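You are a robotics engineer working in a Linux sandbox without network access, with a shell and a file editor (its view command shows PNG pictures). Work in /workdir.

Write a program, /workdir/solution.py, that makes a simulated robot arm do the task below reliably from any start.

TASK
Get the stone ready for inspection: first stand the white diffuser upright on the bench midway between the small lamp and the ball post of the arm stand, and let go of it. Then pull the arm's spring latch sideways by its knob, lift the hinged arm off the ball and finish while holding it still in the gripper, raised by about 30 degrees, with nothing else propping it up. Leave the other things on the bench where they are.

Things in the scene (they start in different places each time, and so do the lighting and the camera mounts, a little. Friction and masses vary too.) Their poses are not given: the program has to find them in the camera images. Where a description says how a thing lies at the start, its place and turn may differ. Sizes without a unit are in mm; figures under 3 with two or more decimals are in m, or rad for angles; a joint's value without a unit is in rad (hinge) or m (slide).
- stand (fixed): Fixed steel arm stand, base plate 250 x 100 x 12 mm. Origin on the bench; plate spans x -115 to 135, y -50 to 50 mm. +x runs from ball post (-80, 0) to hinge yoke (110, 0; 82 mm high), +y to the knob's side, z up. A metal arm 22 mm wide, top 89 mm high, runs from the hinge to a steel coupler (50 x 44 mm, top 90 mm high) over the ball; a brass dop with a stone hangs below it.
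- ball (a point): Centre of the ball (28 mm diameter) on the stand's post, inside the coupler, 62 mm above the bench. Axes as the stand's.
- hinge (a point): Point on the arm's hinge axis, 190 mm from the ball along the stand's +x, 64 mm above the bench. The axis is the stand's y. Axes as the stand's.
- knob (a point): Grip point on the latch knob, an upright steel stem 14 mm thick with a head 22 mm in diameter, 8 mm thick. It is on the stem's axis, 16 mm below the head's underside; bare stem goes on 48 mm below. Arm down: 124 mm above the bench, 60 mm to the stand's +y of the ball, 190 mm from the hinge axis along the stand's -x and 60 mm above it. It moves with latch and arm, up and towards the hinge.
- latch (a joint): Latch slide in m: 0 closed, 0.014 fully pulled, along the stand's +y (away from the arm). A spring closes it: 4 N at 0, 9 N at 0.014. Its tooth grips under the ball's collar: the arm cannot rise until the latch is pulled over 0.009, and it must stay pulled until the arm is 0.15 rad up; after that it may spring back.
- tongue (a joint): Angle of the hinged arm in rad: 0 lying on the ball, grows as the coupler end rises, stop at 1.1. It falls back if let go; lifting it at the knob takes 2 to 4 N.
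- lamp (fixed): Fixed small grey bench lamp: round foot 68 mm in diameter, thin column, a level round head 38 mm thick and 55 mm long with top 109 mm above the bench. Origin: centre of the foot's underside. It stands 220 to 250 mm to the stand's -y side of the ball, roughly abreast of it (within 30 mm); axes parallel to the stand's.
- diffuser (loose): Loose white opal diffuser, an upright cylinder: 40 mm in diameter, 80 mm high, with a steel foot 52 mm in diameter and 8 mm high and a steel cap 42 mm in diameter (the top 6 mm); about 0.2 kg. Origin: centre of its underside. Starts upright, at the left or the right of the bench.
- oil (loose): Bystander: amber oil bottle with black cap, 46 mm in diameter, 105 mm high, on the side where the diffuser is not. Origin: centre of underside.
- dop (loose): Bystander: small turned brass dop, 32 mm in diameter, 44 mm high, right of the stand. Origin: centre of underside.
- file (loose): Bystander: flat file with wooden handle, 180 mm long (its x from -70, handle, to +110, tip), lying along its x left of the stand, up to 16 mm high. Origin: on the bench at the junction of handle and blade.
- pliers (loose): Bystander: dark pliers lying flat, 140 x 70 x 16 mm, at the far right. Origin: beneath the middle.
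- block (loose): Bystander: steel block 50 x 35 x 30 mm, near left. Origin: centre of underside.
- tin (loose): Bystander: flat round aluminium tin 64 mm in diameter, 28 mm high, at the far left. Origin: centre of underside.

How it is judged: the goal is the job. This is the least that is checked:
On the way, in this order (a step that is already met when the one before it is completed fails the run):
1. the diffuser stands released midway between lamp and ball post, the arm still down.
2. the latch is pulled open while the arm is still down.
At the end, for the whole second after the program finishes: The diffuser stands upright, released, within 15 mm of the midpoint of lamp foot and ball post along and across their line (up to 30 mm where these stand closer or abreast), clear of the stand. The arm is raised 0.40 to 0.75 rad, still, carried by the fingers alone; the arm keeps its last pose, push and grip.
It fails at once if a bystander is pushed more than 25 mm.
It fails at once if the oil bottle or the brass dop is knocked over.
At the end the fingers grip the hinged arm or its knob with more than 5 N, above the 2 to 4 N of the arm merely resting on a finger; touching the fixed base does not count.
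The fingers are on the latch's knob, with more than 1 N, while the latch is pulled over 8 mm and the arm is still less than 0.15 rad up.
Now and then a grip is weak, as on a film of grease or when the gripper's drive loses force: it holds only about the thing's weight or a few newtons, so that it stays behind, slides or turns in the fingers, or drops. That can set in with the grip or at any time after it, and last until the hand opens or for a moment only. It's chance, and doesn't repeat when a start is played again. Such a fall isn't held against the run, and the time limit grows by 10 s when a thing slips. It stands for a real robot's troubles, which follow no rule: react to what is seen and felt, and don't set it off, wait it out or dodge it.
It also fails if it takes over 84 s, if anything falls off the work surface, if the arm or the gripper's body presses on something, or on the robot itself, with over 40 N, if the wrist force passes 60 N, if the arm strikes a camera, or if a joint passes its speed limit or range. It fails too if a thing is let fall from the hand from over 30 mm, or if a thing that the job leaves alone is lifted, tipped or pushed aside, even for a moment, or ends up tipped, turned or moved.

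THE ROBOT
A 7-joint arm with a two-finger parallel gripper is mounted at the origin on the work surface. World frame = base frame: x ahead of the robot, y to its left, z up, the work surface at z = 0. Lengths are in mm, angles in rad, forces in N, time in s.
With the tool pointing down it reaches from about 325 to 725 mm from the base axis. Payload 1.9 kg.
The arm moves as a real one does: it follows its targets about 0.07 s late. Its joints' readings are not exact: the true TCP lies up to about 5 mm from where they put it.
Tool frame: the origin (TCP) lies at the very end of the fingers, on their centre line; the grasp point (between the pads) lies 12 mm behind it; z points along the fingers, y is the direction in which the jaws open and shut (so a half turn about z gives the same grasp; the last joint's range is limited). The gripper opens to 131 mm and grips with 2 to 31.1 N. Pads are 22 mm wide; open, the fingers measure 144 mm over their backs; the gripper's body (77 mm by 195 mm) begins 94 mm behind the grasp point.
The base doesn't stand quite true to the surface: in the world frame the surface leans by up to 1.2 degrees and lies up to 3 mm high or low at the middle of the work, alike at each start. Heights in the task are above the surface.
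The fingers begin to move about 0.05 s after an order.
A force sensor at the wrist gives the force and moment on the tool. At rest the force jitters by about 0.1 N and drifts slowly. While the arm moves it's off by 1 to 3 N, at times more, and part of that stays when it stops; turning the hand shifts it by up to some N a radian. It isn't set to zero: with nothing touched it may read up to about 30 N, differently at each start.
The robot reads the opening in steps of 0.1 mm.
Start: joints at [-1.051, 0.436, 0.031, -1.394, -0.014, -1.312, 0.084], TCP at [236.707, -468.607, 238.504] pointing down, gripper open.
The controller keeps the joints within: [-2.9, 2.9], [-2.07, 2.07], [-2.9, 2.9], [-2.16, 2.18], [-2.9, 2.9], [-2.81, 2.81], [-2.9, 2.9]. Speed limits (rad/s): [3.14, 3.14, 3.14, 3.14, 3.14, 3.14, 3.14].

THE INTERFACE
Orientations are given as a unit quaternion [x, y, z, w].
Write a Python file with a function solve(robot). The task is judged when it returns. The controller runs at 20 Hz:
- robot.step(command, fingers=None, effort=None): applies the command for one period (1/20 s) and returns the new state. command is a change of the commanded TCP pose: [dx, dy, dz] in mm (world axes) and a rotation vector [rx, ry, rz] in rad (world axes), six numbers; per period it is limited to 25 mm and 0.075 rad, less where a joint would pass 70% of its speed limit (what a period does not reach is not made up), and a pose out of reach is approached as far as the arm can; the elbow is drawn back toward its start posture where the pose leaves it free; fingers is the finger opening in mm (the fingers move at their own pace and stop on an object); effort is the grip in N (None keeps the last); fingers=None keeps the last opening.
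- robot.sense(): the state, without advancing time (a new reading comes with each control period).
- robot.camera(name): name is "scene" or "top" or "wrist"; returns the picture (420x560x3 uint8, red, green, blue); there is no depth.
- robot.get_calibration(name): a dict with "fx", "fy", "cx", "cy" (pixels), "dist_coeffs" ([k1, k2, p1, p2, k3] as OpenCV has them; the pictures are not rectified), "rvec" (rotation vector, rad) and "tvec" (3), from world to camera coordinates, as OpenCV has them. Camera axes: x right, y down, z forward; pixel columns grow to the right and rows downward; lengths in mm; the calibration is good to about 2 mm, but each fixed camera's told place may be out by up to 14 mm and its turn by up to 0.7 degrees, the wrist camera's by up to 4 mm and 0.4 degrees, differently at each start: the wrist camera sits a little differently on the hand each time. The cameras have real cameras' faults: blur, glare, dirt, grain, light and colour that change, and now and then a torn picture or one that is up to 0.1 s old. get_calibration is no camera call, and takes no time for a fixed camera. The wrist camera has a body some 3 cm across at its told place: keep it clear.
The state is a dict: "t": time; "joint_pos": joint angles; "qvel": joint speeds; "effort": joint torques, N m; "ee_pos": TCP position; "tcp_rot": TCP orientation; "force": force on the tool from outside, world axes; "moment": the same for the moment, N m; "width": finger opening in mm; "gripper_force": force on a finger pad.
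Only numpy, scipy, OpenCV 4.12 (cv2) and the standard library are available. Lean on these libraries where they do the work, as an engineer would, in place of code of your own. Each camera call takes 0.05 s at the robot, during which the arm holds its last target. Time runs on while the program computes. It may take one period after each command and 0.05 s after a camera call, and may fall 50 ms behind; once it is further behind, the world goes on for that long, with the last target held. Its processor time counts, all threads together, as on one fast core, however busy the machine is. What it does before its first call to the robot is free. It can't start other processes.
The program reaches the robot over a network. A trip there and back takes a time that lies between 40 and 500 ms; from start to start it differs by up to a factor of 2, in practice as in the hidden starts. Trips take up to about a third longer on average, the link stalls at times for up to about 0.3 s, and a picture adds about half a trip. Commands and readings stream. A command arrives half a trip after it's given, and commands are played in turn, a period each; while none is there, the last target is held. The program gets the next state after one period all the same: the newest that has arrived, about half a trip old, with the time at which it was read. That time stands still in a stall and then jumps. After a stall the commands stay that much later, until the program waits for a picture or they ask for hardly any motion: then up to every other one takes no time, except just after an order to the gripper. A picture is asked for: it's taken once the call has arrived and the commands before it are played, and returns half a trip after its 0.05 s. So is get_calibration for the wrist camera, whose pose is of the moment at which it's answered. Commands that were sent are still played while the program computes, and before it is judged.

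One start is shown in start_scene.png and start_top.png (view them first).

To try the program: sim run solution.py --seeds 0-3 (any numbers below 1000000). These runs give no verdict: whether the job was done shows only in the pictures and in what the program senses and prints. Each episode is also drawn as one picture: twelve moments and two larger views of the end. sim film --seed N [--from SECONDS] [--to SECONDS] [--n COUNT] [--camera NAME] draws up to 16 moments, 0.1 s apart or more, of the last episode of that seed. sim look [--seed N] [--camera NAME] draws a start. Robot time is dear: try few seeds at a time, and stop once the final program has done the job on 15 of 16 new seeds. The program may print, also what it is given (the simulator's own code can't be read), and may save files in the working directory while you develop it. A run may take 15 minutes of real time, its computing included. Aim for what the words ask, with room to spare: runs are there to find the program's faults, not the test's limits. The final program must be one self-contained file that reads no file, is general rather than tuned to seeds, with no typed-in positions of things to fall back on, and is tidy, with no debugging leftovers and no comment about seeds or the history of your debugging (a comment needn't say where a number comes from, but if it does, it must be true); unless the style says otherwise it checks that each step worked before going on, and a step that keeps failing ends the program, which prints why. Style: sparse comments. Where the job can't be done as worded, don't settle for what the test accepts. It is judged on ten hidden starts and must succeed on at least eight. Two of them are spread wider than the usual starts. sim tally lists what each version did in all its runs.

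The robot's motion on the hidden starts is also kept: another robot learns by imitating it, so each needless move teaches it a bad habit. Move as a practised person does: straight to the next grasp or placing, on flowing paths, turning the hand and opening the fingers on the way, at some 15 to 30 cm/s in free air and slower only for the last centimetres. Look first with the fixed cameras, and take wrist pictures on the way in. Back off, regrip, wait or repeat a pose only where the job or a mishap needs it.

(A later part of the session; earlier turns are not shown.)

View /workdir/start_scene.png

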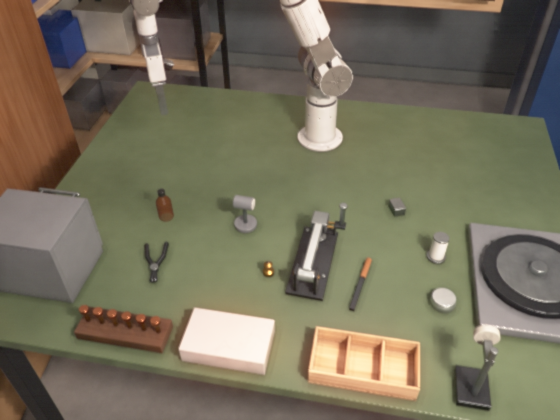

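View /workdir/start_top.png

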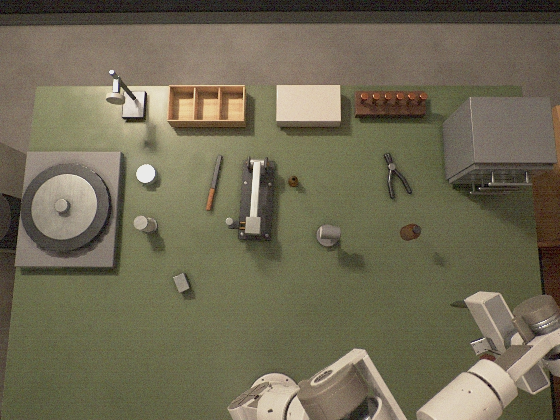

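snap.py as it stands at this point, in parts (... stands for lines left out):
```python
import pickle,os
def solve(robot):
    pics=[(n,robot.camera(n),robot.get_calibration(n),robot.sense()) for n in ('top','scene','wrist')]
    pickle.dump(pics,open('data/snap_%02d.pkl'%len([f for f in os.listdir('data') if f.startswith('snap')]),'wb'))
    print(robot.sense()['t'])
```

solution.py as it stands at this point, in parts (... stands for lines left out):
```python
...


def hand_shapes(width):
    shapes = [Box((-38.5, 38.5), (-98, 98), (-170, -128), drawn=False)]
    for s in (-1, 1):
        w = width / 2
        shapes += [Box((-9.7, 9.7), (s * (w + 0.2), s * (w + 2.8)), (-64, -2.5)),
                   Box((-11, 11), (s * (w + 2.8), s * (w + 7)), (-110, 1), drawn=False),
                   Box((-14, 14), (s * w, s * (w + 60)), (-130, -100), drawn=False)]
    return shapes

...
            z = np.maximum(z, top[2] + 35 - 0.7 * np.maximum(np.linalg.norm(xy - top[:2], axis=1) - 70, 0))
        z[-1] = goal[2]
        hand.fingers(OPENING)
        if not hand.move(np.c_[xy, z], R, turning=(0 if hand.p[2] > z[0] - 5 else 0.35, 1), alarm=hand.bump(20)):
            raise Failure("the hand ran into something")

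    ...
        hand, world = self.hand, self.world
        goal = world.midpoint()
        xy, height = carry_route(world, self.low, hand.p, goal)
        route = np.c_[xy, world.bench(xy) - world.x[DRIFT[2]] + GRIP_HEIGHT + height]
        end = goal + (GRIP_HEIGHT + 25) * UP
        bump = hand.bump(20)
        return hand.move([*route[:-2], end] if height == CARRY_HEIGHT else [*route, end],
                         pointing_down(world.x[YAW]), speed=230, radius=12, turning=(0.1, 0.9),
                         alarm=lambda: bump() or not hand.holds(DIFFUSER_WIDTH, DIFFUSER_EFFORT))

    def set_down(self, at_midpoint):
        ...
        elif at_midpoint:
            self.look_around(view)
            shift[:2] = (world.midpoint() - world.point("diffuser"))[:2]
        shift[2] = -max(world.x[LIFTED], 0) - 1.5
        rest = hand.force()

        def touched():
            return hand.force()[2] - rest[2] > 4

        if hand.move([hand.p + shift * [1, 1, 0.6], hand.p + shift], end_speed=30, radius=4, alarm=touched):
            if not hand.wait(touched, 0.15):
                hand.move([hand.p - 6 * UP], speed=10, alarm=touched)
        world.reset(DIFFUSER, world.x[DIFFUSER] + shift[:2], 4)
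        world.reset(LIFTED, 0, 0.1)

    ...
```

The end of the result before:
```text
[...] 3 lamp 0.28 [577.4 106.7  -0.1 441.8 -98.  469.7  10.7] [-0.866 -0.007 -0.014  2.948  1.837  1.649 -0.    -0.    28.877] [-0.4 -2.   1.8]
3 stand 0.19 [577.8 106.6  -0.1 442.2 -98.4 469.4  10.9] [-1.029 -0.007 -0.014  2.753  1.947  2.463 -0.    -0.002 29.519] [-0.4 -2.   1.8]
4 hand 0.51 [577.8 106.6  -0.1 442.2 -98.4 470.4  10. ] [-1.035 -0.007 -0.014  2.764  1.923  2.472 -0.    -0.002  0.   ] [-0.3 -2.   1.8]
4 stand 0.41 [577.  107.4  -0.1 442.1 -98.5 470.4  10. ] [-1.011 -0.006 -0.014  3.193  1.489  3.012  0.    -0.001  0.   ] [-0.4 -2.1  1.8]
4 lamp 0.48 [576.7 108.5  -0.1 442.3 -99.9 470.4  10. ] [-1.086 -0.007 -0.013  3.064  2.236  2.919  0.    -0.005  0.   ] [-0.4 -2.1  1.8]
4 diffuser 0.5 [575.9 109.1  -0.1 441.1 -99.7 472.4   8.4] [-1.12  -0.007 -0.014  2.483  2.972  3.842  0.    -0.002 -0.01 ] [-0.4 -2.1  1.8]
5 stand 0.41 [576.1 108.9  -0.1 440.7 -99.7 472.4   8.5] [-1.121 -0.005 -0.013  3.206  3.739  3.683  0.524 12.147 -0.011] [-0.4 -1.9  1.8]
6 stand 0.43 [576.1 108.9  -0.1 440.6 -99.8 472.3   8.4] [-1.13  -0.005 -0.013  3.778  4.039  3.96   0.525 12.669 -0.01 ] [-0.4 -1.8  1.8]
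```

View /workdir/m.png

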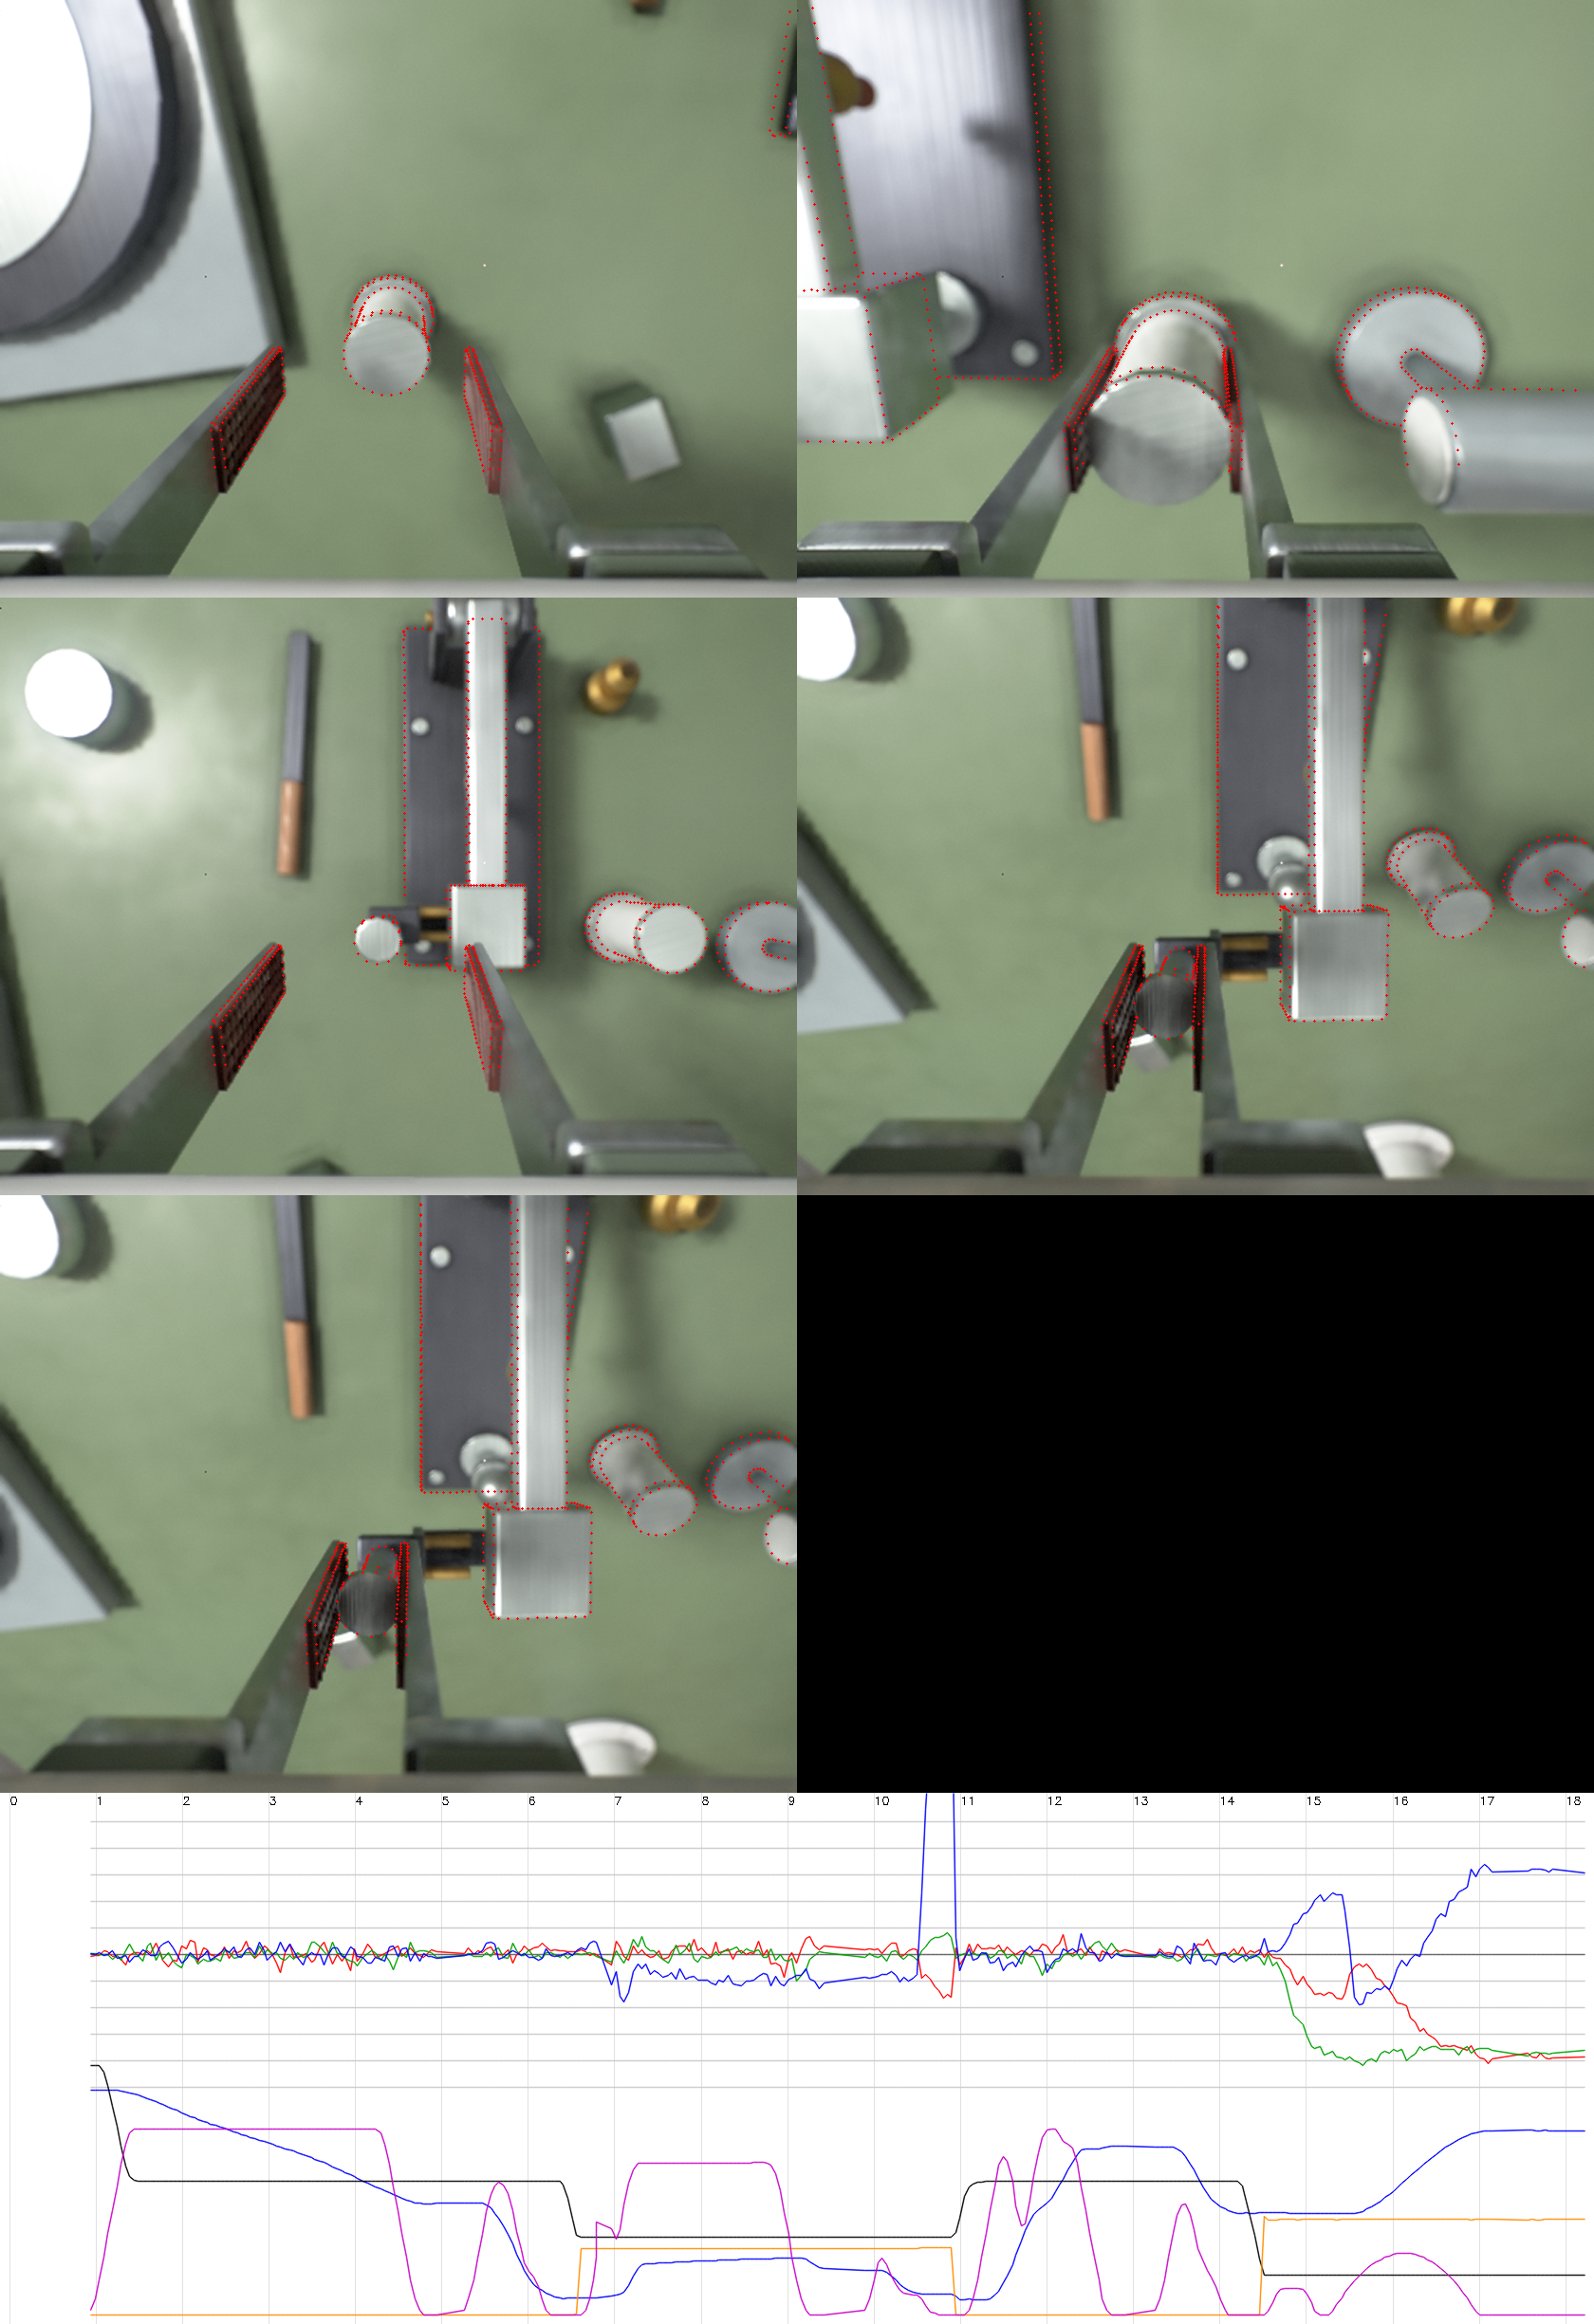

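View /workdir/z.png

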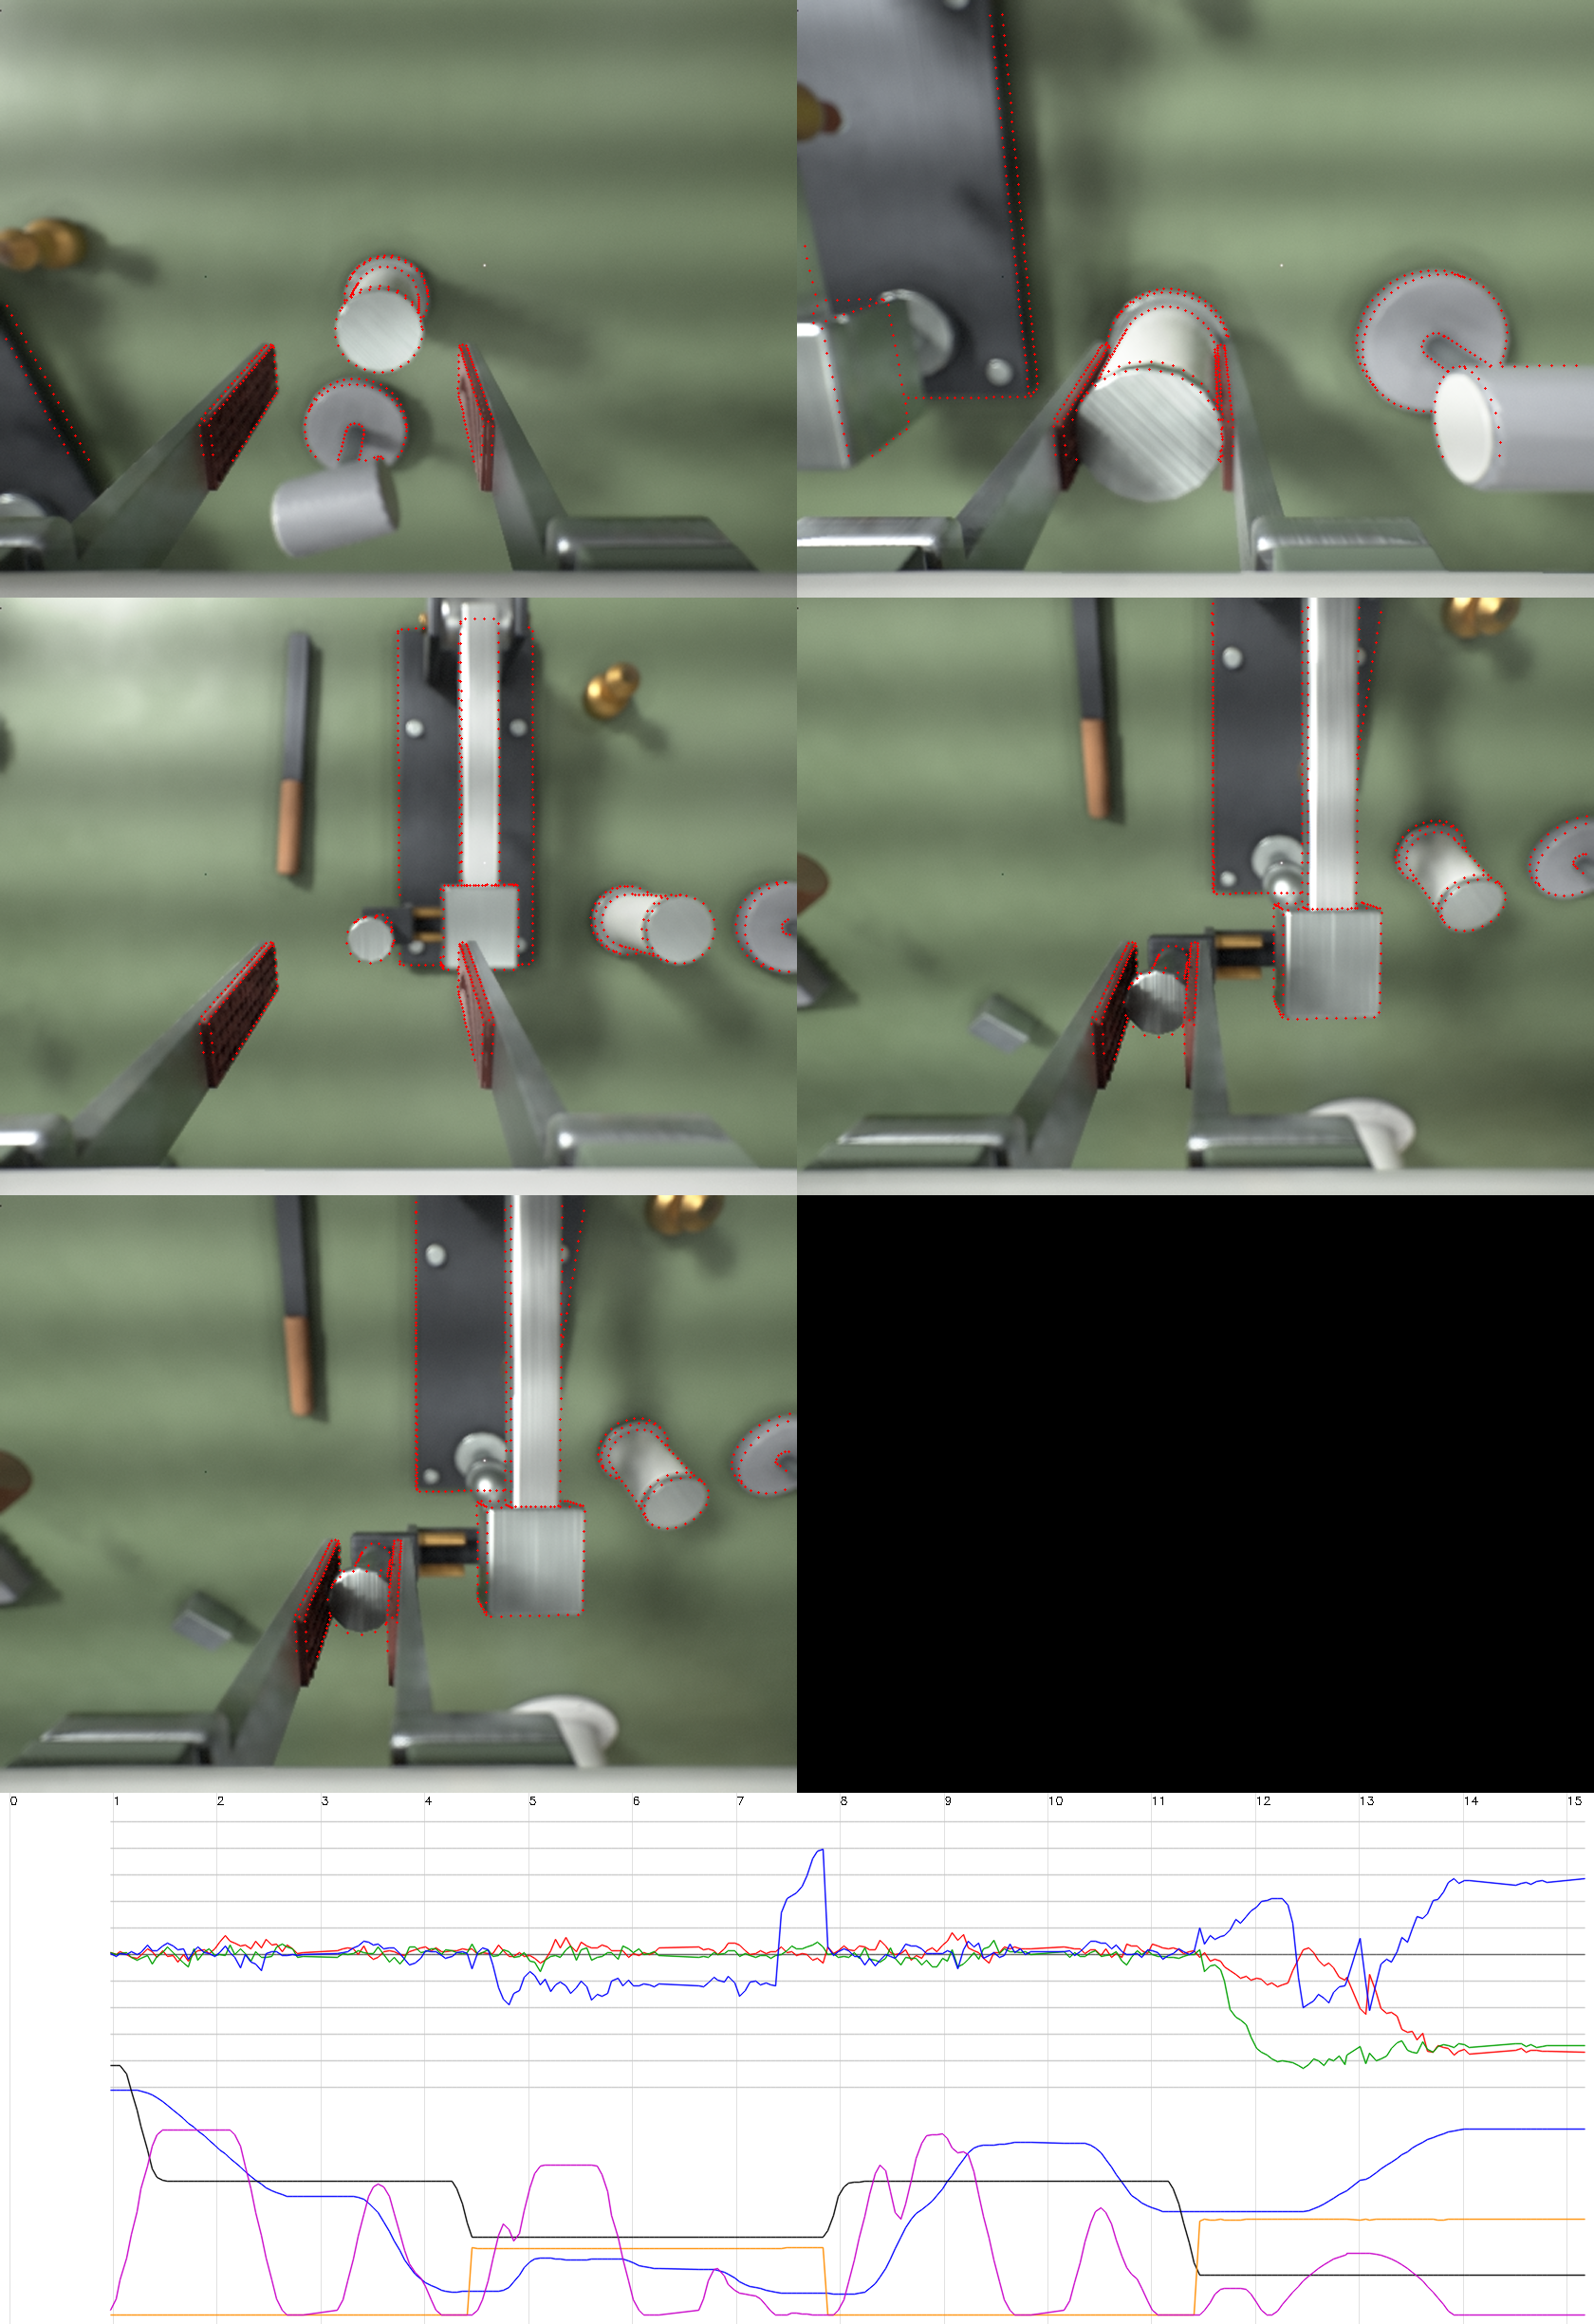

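```bash
cd /workdir; python3 - <<'E'
s=open('solution.py').read()
def rep(a,b):
    global s
    assert a in s,a
    s=s.replace(a,b)
rep("Box((-38.5, 38.5), (-98, 98), (-170, -128), drawn=False)","Box((-23, 23), (-98, 98), (-170, -128), drawn=False)")
rep("Box((-14, 14), (s * w, s * (w + 60))","Box((-11, 11), (s * w, s * (w + 60))")
rep("hand.move(np.c_[xy, z], R, turning=(0 if hand.p[2] > z[0] - 5 else 0.35, 1), alarm=hand.bump(20)):","hand.move(np.c_[xy, z], R, radius=28, turning=(0 if hand.p[2] > z[0] - 5 else 0.3, 1),\n                         alarm=hand.bump(20)):")
rep('''        route = np.c_[xy, world.bench(xy) - world.x[DRIFT[2]] + GRIP_HEIGHT + height]
        end = goal + (GRIP_HEIGHT + 25) * UP
        bump = hand.bump(20)
        return hand.move([*route[:-2], end] if height == CARRY_HEIGHT else [*route, end],
                         pointing_down(world.x[YAW]), speed=230, radius=12, turning=(0.1, 0.9),
''','''        route = np.c_[xy, world.bench(xy) - world.x[DRIFT[2]] + GRIP_HEIGHT + height]
        route[:, 2] -= 12 * ease(np.linspace(-4, 1, len(route)))
        bump = hand.bump(20)
        return hand.move([*route, goal + (GRIP_HEIGHT + CARRY_HEIGHT - 12) * UP], pointing_down(world.x[YAW]),
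                         speed=230, radius=13, turning=(0.1, 0.9),
''')
rep('''        shift[2] = -max(world.x[LIFTED], 0) - 1.5
        rest = hand.force()

        def touched():
            return hand.force()[2] - rest[2] > 4

        if hand.move([hand.p + shift * [1, 1, 0.6], hand.p + shift], end_speed=30, radius=4, alarm=touched):
            if not hand.wait(touched, 0.15):
                hand.move([hand.p - 6 * UP], speed=10, alarm=touched)
''','''        shift[2] = -max(world.x[LIFTED], 0) - 4
        rest = hand.force()

        def touched():
            return hand.force()[2] - rest[2] > 4

        if hand.move([hand.p + shift * [1, 1, 0.5], hand.p + shift], end_speed=14, radius=4, alarm=touched):
            if not hand.wait(touched, 0.3) and hand.move([hand.p - 8 * UP], speed=12, alarm=touched):
                if not hand.wait(touched, 0.5):
                    print("the bench was not felt under the diffuser")
''')
open('solution.py','w').write(s)
E
for s in $(seq 10 69); do for c in top scene; do [ -f looks/${c}_$s.png ] || { f=$(sim look --seed $s --camera $c | cut -d' ' -f2); mv $f looks/${c}_$s.png; }; done; done
cat > off.py <<'E'
import pickle,sys,time,solution
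from solution import *
np.set_printoptions(suppress=True,linewidth=200)
REF=[pickle.load(open('data/snap_%02d.pkl'%i,'rb')) for i in (1,2,3,5,7)]
sift=cv2.SIFT_create(contrastThreshold=0.015); cl=cv2.createCLAHE(2,(4,4))
def feat(im): return sift.detectAndCompute(cl.apply(cv2.GaussianBlur(cv2.cvtColor(im,cv2.COLOR_RGB2GRAY),(0,0),.7)),None)
RF=[[feat(P[i][1]) for i in (0,1)] for P in REF]
def calib(im,i):
    k,d=feat(im); best=None
    for P,F in zip(REF,RF):
        kr,dr=F[i]; m=[a for a,b in cv2.BFMatcher().knnMatch(dr,d,k=2) if a.distance<.8*b.distance]
        a=np.float32([kr[x.queryIdx].pt for x in m]); b=np.float32([k[x.trainIdx].pt for x in m])
        c=P[i][2]; K=np.array([[c['fx'],0,c['cx']],[0,c['fy'],c['cy']],[0,0,1]]); R,t=camera_mount(c)
        r=np.c_[cv2.undistortPoints(a[:,None],K,c['dist_coeffs'])[:,0],np.ones(len(a))]@R.T; X=t+r*((30-t[2])/r[:,2:])
        ok=(X[:,0]>-150)&(X[:,0]<1000)&(abs(X[:,1])<800)&((X[:,0]>760)|(abs(X[:,1])>500)|(np.hypot(X[:,0],X[:,1])<130)); X,b=X[ok],b[ok]
        from scipy.optimize import least_squares
        f=lambda p:np.r_[(cv2.projectPoints(X,c['rvec']+p[:3]*.01,c['tvec']+p[3:]*10,K,c['dist_coeffs'])[0][:,0]-b).ravel(),p*.3]
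        p=np.zeros(6)
        for fs in (15,2): s=least_squares(f,p,loss='cauchy',f_scale=fs); p=s.x
        n=(np.abs(s.fun[:-6]).reshape(-1,2).max(1)<2.5).sum()
        if best is None or n>best[0]: best=n,dict(c,rvec=c['rvec']+p[:3]*.01,tvec=c['tvec']+p[3:]*10)
    return best[1]
class Fake:
    def __init__(s,seed):
        s.im={n:cv2.imread(f'looks/{n}_{seed}.png')[...,::-1].copy() for n in('top','scene')}
        s.c={n:calib(s.im[n],i) for i,n in enumerate(s.im)}
    def camera(s,n): return s.im[n]
    def get_calibration(s,n): return s.c[n]
import os
if not os.path.exists('data/fakes.pkl'): pickle.dump({s:Fake(s) for s in range(10,70)},open('data/fakes.pkl','wb'))
fk=pickle.load(open('data/fakes.pkl','rb')); tiles=[]
fit=World.fit; Q=[]
def f(w,*a): w.quality=0; r=fit(w,*a); Q.append(w.quality); return r
World.fit=f
for seed,r in fk.items():
    Q.clear()
    try: w,low,tall=survey(r)
    except Failure as e: print(seed,e,np.round(Q[:6],2)); continue
    yaw=grasp_yaw(w,low,tall); xy,h=carry_route(w,low,w.point('diffuser'),w.midpoint()); p,R=knob_grasp(w)
    print(seed,np.round(Q,2),np.round([x[0] for x in w.ranked[:2]],2),w.x[:7].round(1),'turn %.1f h %d'%(yaw-w.x[YAW],h),'tilt %.2f'%np.arcsin(np.hypot(*R[:2,2])),[int(reach_margin(*swung(w,p,R,a))) for a in(0,.55)],int(reach_margin(np.c_[xy,0*xy[:,0]+55],pointing_down(0)).min()))
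    v=View('top',r.im['top'],r.c['top'],camera_mount(r.c['top']))
    im=plan_view(w,v,v.rgb,10)[...,::-1].copy(); im[low,2]=200; im[tall,0]=255
    px=lambda q:np.rint((np.asarray(q)[...,:2]-GRID[0,0])/CELL).astype(np.int32)[...,::-1].copy()
    im[fixtures(w),1]=200
    cv2.polylines(im,[px(xy)],False,(0,255,255)); Rz=rot([0,0,yaw])[:2,:2]
    for a,b in((11,42),(39,98)): cv2.polylines(im,[px(w.x[DIFFUSER]+np.array([(a,b),(a,-b),(-a,-b),(-a,b)])@Rz.T)],True,(255,255,255))
    im=im[:190,25:-25][::-1,::-1].copy(); cv2.putText(im,str(seed),(3,14),0,.5,(0,0,0)); tiles.append(im)
while len(tiles)%5: tiles.append(tiles[0]*0)
cv2.imwrite('m.png',np.vstack([np.hstack(tiles[i:i+5]) for i in range(0,len(tiles),5)]))
E
OMP_NUM_THREADS=1 python3 off.py
```

View /workdir/m.png

```text
10 [0.56 0.48 0.45 0.48 0.28 0.46] [1.13 0.73] [ 560.7  147.3   -0.2  432.4  -75.9  396.2 -279.1] turn 0.0 h 35 tilt 0.20 [142, 31] 93
11 [0.54 0.38 0.46 0.48 0.31 0.52] [1.17 0.57] [ 537.8  -39.6   -0.3  379.2 -225.   487.  -387.1] turn 0.0 h 35 tilt 0.20 [75, 73] 71
12 [0.6  0.4  0.45 0.57 0.4  0.51] [1.34 0.59] [ 523.3   36.7   -0.2  388.  -183.1  454.5 -245.9] turn -0.3 h 35 tilt 0.20 [67, 86] 56
13 [0.36 0.48 0.45 0.33 0.31 0.4 ] [0.99 0.6 ] [580.4 109.3  -0.1 445.  -95.5 399.4 418.6] turn 0.0 h 35 tilt 0.25 [122, 33] 42
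14 [0.65 0.25 0.16 0.46 0.17 0.49] [0.88 0.65] [ 528.   -10.1    0.2  507.2 -252.   493.9  418.5] turn 0.6 h 35 tilt 0.20 [32, 105] -6
15 [0.41 0.45 0.33 0.42 0.31 0.56] [1.24 0.74] [ 578.1  183.7   -0.3  440.4  -31.   473.  -291.1] turn 0.0 h 35 tilt 0.30 [162, 24] 111
16 [0.47 0.35 0.31 0.37 0.19 0.4 ] [0.88 0.69] [ 572.6   41.    -0.1  477.4 -200.3  546.8  421.3] turn -1.4 h 35 tilt 0.20 [104, 39] 27
17 [0.59 0.55 0.5  0.53 0.33 0.32] [1.04 0.85] [ 535.6  134.    -0.1  423.   -94.9  431.4 -345.5] turn 0.0 h 35 tilt 0.20 [96, 60] 74
18 [0.64 0.37 0.41 0.56 0.34 0.47] [1.2  0.76] [ 533.5  -16.    -0.3  423.5 -229.4  407.8 -435.4] turn 0.0 h 35 tilt 0.20 [73, 76] 87
19 [0.6  0.4  0.46 0.43 0.29 0.42] [1.11 0.66] [ 609.9    2.9   -0.3  461.7 -194.   585.6 -372.6] turn 0.0 h 35 tilt 0.30 [120, 27] 61
20 [0.6  0.49 0.42 0.44 0.31 0.6 ] [0.98 0.57] [ 568.8   30.4    0.   488.8 -218.4  474.7  431.6] turn 0.8 h 35 tilt 0.20 [85, 53] 30
21 [0.57 0.25 0.23 0.51 0.2  0.51] [1.   0.83] [ 612.8   95.2   -0.2  490.7 -101.4  543.4  360. ] turn 0.0 h 35 tilt 0.35 [130, 29] 68
22 [0.65 0.48 0.52 0.49 0.46 0.43] [1.11 0.69] [ 565.4  -56.1    0.1  502.6 -283.6  467.   281.6] turn 0.0 h 35 tilt 0.20 [71, 65] 24
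23 [0.52 0.5  0.47 0.52 0.29 0.4 ] [1.04 0.75] [ 553.4  161.5   -0.2  435.   -40.8  492.8 -419.4] turn 0.0 h 35 tilt 0.20 [145, 33] 93
24 [0.67 0.57 0.45 0.46 0.35 0.61] [1.06 0.76] [ 539.    98.6    0.   465.1 -134.3  442.2  289.8] turn -0.5 h 35 tilt 0.20 [77, 68] 4
25 [0.56 0.32 0.35 0.44 0.28 0.4 ] [1.07 0.7 ] [ 538.6  -64.9   -0.1  409.6 -299.4  518.9  321.3] turn 0.0 h 35 tilt 0.20 [57, 78] 7
26 [0.68 0.51 0.43 0.52 0.3  0.43] [1.37 0.83] [ 559.1   -9.     0.1  527.3 -248.9  414.4 -454.5] turn 0.0 h 35 tilt 0.20 [63, 73] 121
27 [0.66 0.5  0.54 0.51 0.33 0.47] [1.01 0.71] [ 597.9  -24.5   -0.1  520.3 -243.8  524.1 -356.9] turn 0.0 h 35 tilt 0.20 [113, 26] 78
28 [0.57 0.42 0.49 0.35 0.36 0.51] [0.87 0.66] [ 564.8   73.3   -0.3  396.4 -129.4  419.4  333.1] turn 0.0 h 35 tilt 0.20 [124, 41] 14
29 [0.62 0.36 0.31 0.45 0.26 0.56] [0.97 0.93] [ 547.5   82.    -0.1  412.7 -150.3  465.2  288.2] turn 0.1 h 35 tilt 0.20 [95, 59] 10
30 [0.58 0.49 0.4  0.55 0.35 0.48] [1.12 0.74] [ 576.9   14.5    0.1  525.4 -212.1  489.   338.4] turn 0.0 h 35 tilt 0.20 [89, 46] 28
31 [0.46 0.49 0.49 0.39 0.37 0.36] [1.19 0.66] [ 567.5   59.7   -0.   494.3 -187.8  455.4 -397.2] turn 0.0 h 35 tilt 0.20 [93, 48] 70
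32 [0.51 0.5  0.46 0.42 0.36 0.38] [1.12 0.74] [ 531.    64.5   -0.1  439.9 -147.8  605.7 -282.8] turn 0.0 h 35 tilt 0.20 [72, 78] 81
33 [0.7  0.47 0.49 0.51 0.36 0.55] [1.02 0.83] [ 496.   -17.4   -0.1  388.8 -243.3  519.2  404. ] turn 1.1 h 169 tilt 0.20 [25, 117] 54
34 [0.64 0.33 0.28 0.48 0.17 0.5 ] [0.99 0.67] [ 584.7  139.3    0.1  524.4  -92.4  544.9 -289. ] turn 0.0 h 35 tilt 0.25 [111, 28] 123
35 [0.61 0.51 0.42 0.56 0.29 0.42] [1.19 0.68] [ 611.4  -24.     0.3  577.1 -291.9  547.1 -433.8] turn 0.0 h 35 tilt 0.20 [106, 35] 57
36 [0.57 0.56 0.49 0.47 0.39 0.53] [1.12 0.82] [ 578.    78.    -0.1  494.5 -152.1  536.5  346.2] turn 0.0 h 35 tilt 0.20 [111, 35] 34
37 [0.69 0.48 0.48 0.52 0.32 0.39] [0.86 0.75] [ 609.5   81.2    0.1  547.6 -163.   496.6  384.7] turn 0.6 h 35 tilt 0.30 [96, 35] 70
38 [0.59 0.43 0.3  0.59 0.24 0.41] [1.2  0.72] [ 602.3   88.9    0.1  567.2 -163.4  428.5 -274.2] turn 0.0 h 35 tilt 0.25 [109, 27] 119
39 [0.49 0.41 0.38 0.2  0.27 0.61] [0.93 0.71] [ 593.7   75.9   -0.1  491.8 -140.2  557.4  344.9] turn 0.0 h 35 tilt 0.25 [119, 28] 44
40 [0.62 0.42 0.47 0.39 0.3  0.53] [1.08 0.89] [ 558.4   66.1   -0.3  434.6 -129.3  488.5 -334.7] turn 0.0 h 35 tilt 0.20 [117, 46] 91
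41 [0.58 0.54 0.46 0.49 0.3  0.58] [1.05 0.69] [ 628.7   61.9    0.2  617.7 -184.1  529.   281.3] turn 0.0 h 35 tilt 0.30 [103, 26] 78
42 [0.58 0.55 0.47 0.57 0.35 0.4 ] [1.11 0.8 ] [ 614.8    7.1    0.1  535.7 -223.1  486.4  285.8] turn 0.0 h 35 tilt 0.25 [102, 30] 66
43 [0.65 0.38 0.38 0.52 0.24 0.36] [1.14 0.72] [ 578.     2.9    0.2  553.  -249.9  394.4 -325.4] turn 0.0 h 35 tilt 0.20 [78, 59] 134
44 [0.56 0.29 0.22 0.5  0.25 0.53] [0.94 0.79] [ 527.3  105.2    0.3  494.1 -136.8  576.2  338.1] turn 0.5 h 169 tilt 0.20 [46, 91] 87
45 [0.65 0.19 0.1  0.53 0.19 0.47] [0.8  0.58] [ 595.5   70.3    0.2  561.3 -165.8  474.1  428.6] turn 0.6 h 35 tilt 0.20 [106, 29] 48
46 [0.58 0.54 0.48 0.5  0.33 0.43] [1.19 0.7 ] [ 619.2   30.9    0.1  582.5 -220.5  387.3 -397.6] turn 0.0 h 35 tilt 0.30 [97, 34] 155
47 [0.61 0.36 0.44 0.41 0.23 0.48] [1.1  0.73] [ 523.6   12.5   -0.2  418.8 -209.1  400.6 -355.9] turn 0.0 h 35 tilt 0.20 [65, 87] 10
48 [0.59 0.16 0.1  0.5  0.1  0.49] [0.99 0.88] [ 500.5   33.9    0.1  459.1 -198.   424.7 -389.9] turn 0.0 h 35 tilt 0.15 [32, 109] 43
49 [0.57 0.36 0.31 0.54 0.19 0.42] [1.06 0.76] [ 514.6   86.7    0.1  462.2 -168.2  368.7 -318.5] turn 0.0 h 35 tilt 0.20 [47, 94] 31
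50 [0.55 0.43 0.4  0.51 0.25 0.59] [0.95 0.55] [ 581.9  100.9    0.3  556.7 -146.5  368.9  381.3] turn 0.0 h 35 tilt 0.20 [94, 41] 49
51 [0.61 0.2  0.33 0.41 0.19 0.45] [0.86 0.65] [ 510.3   14.3   -0.2  408.9 -216.6  414.3  290.8] turn 0.0 h 169 tilt 0.20 [46, 102] 53
52 [0.58 0.43 0.49 0.52 0.37 0.41] [1.25 0.78] [ 545.4  150.    -0.3  410.   -38.7  534.9 -393.9] turn 0.0 h 35 tilt 0.20 [140, 45] 78
53 [0.59 0.34 0.28 0.49 0.18 0.46] [1.07 0.7 ] [ 554.4  184.7    0.3  512.7  -63.9  439.4 -258.1] turn 0.0 h 35 tilt 0.20 [100, 40] 56
54 [0.64 0.52 0.41 0.51 0.34 0.46] [1.27 0.67] [ 554.4   78.4    0.1  463.  -161.8  576.  -370. ] turn 0.0 h 35 tilt 0.20 [80, 60] 71
55 [0.58 0.41 0.4  0.43 0.33 0.48] [1.06 0.61] [ 520.2   21.9   -0.2  403.6 -189.7  560.4  304. ] turn 0.0 h 35 tilt 0.20 [57, 91] -5
56 [0.67 0.34 0.33 0.53 0.23 0.45] [1.05 1.04] [ 601.9  -58.2    0.1  556.1 -308.7  463.  -374. ] turn 0.0 h 35 tilt 0.20 [103, 35] 159
57 [0.59 0.52 0.49 0.51 0.35 0.43] [1.31 0.73] [ 586.7  105.    -0.1  477.4 -130.6  456.2 -331.3] turn 0.0 h 35 tilt 0.25 [119, 30] 124
58 [0.51 0.45 0.42 0.56 0.35 0.38] [1.22 0.67] [ 500.8   30.6   -0.2  400.4 -200.4  537.1 -262.4] turn 0.0 h 35 tilt 0.20 [46, 104] 53
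59 [0.55 0.46 0.43 0.46 0.29 0.4 ] [1.11 0.74] [ 525.4   67.7   -0.1  411.5 -169.4  419.9 -439. ] turn 0.0 h 35 tilt 0.20 [64, 83] 65
60 [0.51 0.41 0.38 0.49 0.33 0.57] [1.09 0.81] [ 557.8   85.7    0.3  569.2 -154.3  590.8  367.9] turn 0.0 h 169 tilt 0.20 [71, 64] 60
61 [0.52 0.51 0.51 0.5  0.4  0.59] [1.12 0.76] [555.  194.7   0.1 500.7 -33.5 476.7 408.1] turn 0.7 h 35 tilt 0.20 [119, 28] 23
62 [0.67 0.44 0.46 0.53 0.35 0.47] [1.11 0.72] [ 499.8   87.1   -0.1  405.2 -124.6  583.3  386.6] turn 0.0 h 169 tilt 0.20 [54, 102] 47
63 [0.63 0.36 0.41 0.49 0.3  0.39] [0.85 0.68] [ 566.5    8.5    0.   470.1 -234.8  383.2  296.2] turn -0.2 h 35 tilt 0.20 [82, 54] 15
64 [0.61 0.44 0.41 0.57 0.32 0.45] [1.25 0.82] [ 582.9   68.5   -0.1  496.8 -170.1  453.   341.3] turn 0.0 h 35 tilt 0.20 [120, 28] 43
65 [0.34 0.44 0.51 0.18 0.44 0.17] [0.78 0.52] [ 506.6   77.7   -0.2  416.2 -142.3  518.8  329. ] turn 0.0 h 169 tilt 0.20 [62, 95] 57
66 [0.63 0.58 0.52 0.49 0.4  0.5 ] [1.07 0.74] [ 560.8  -17.6    0.1  495.8 -247.4  393.2  429.7] turn 0.4 h 60 tilt 0.20 [67, 68] 20
67 [0.68 0.28 0.26 0.46 0.1  0.52] [0.83 0.78] [ 575.8  -21.    -0.1  473.5 -247.   444.6 -355.7] turn 0.0 h 35 tilt 0.20 [97, 42] 68
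68 [0.54 0.33 0.3  0.5  0.16 0.56] [1.09 0.64] [ 573.    28.7    0.1  539.7 -203.9  479.4 -331.4] turn 0.0 h 35 tilt 0.20 [84, 52] 112
69 [0.39 0.45 0.35 0.23 0.32 0.23] [1.02 0.48] [565.2 141.3   0.1 516.1 -92.4 477.2 377.8] turn 0.3 h 35 tilt 0.20 [104, 37] 30
```

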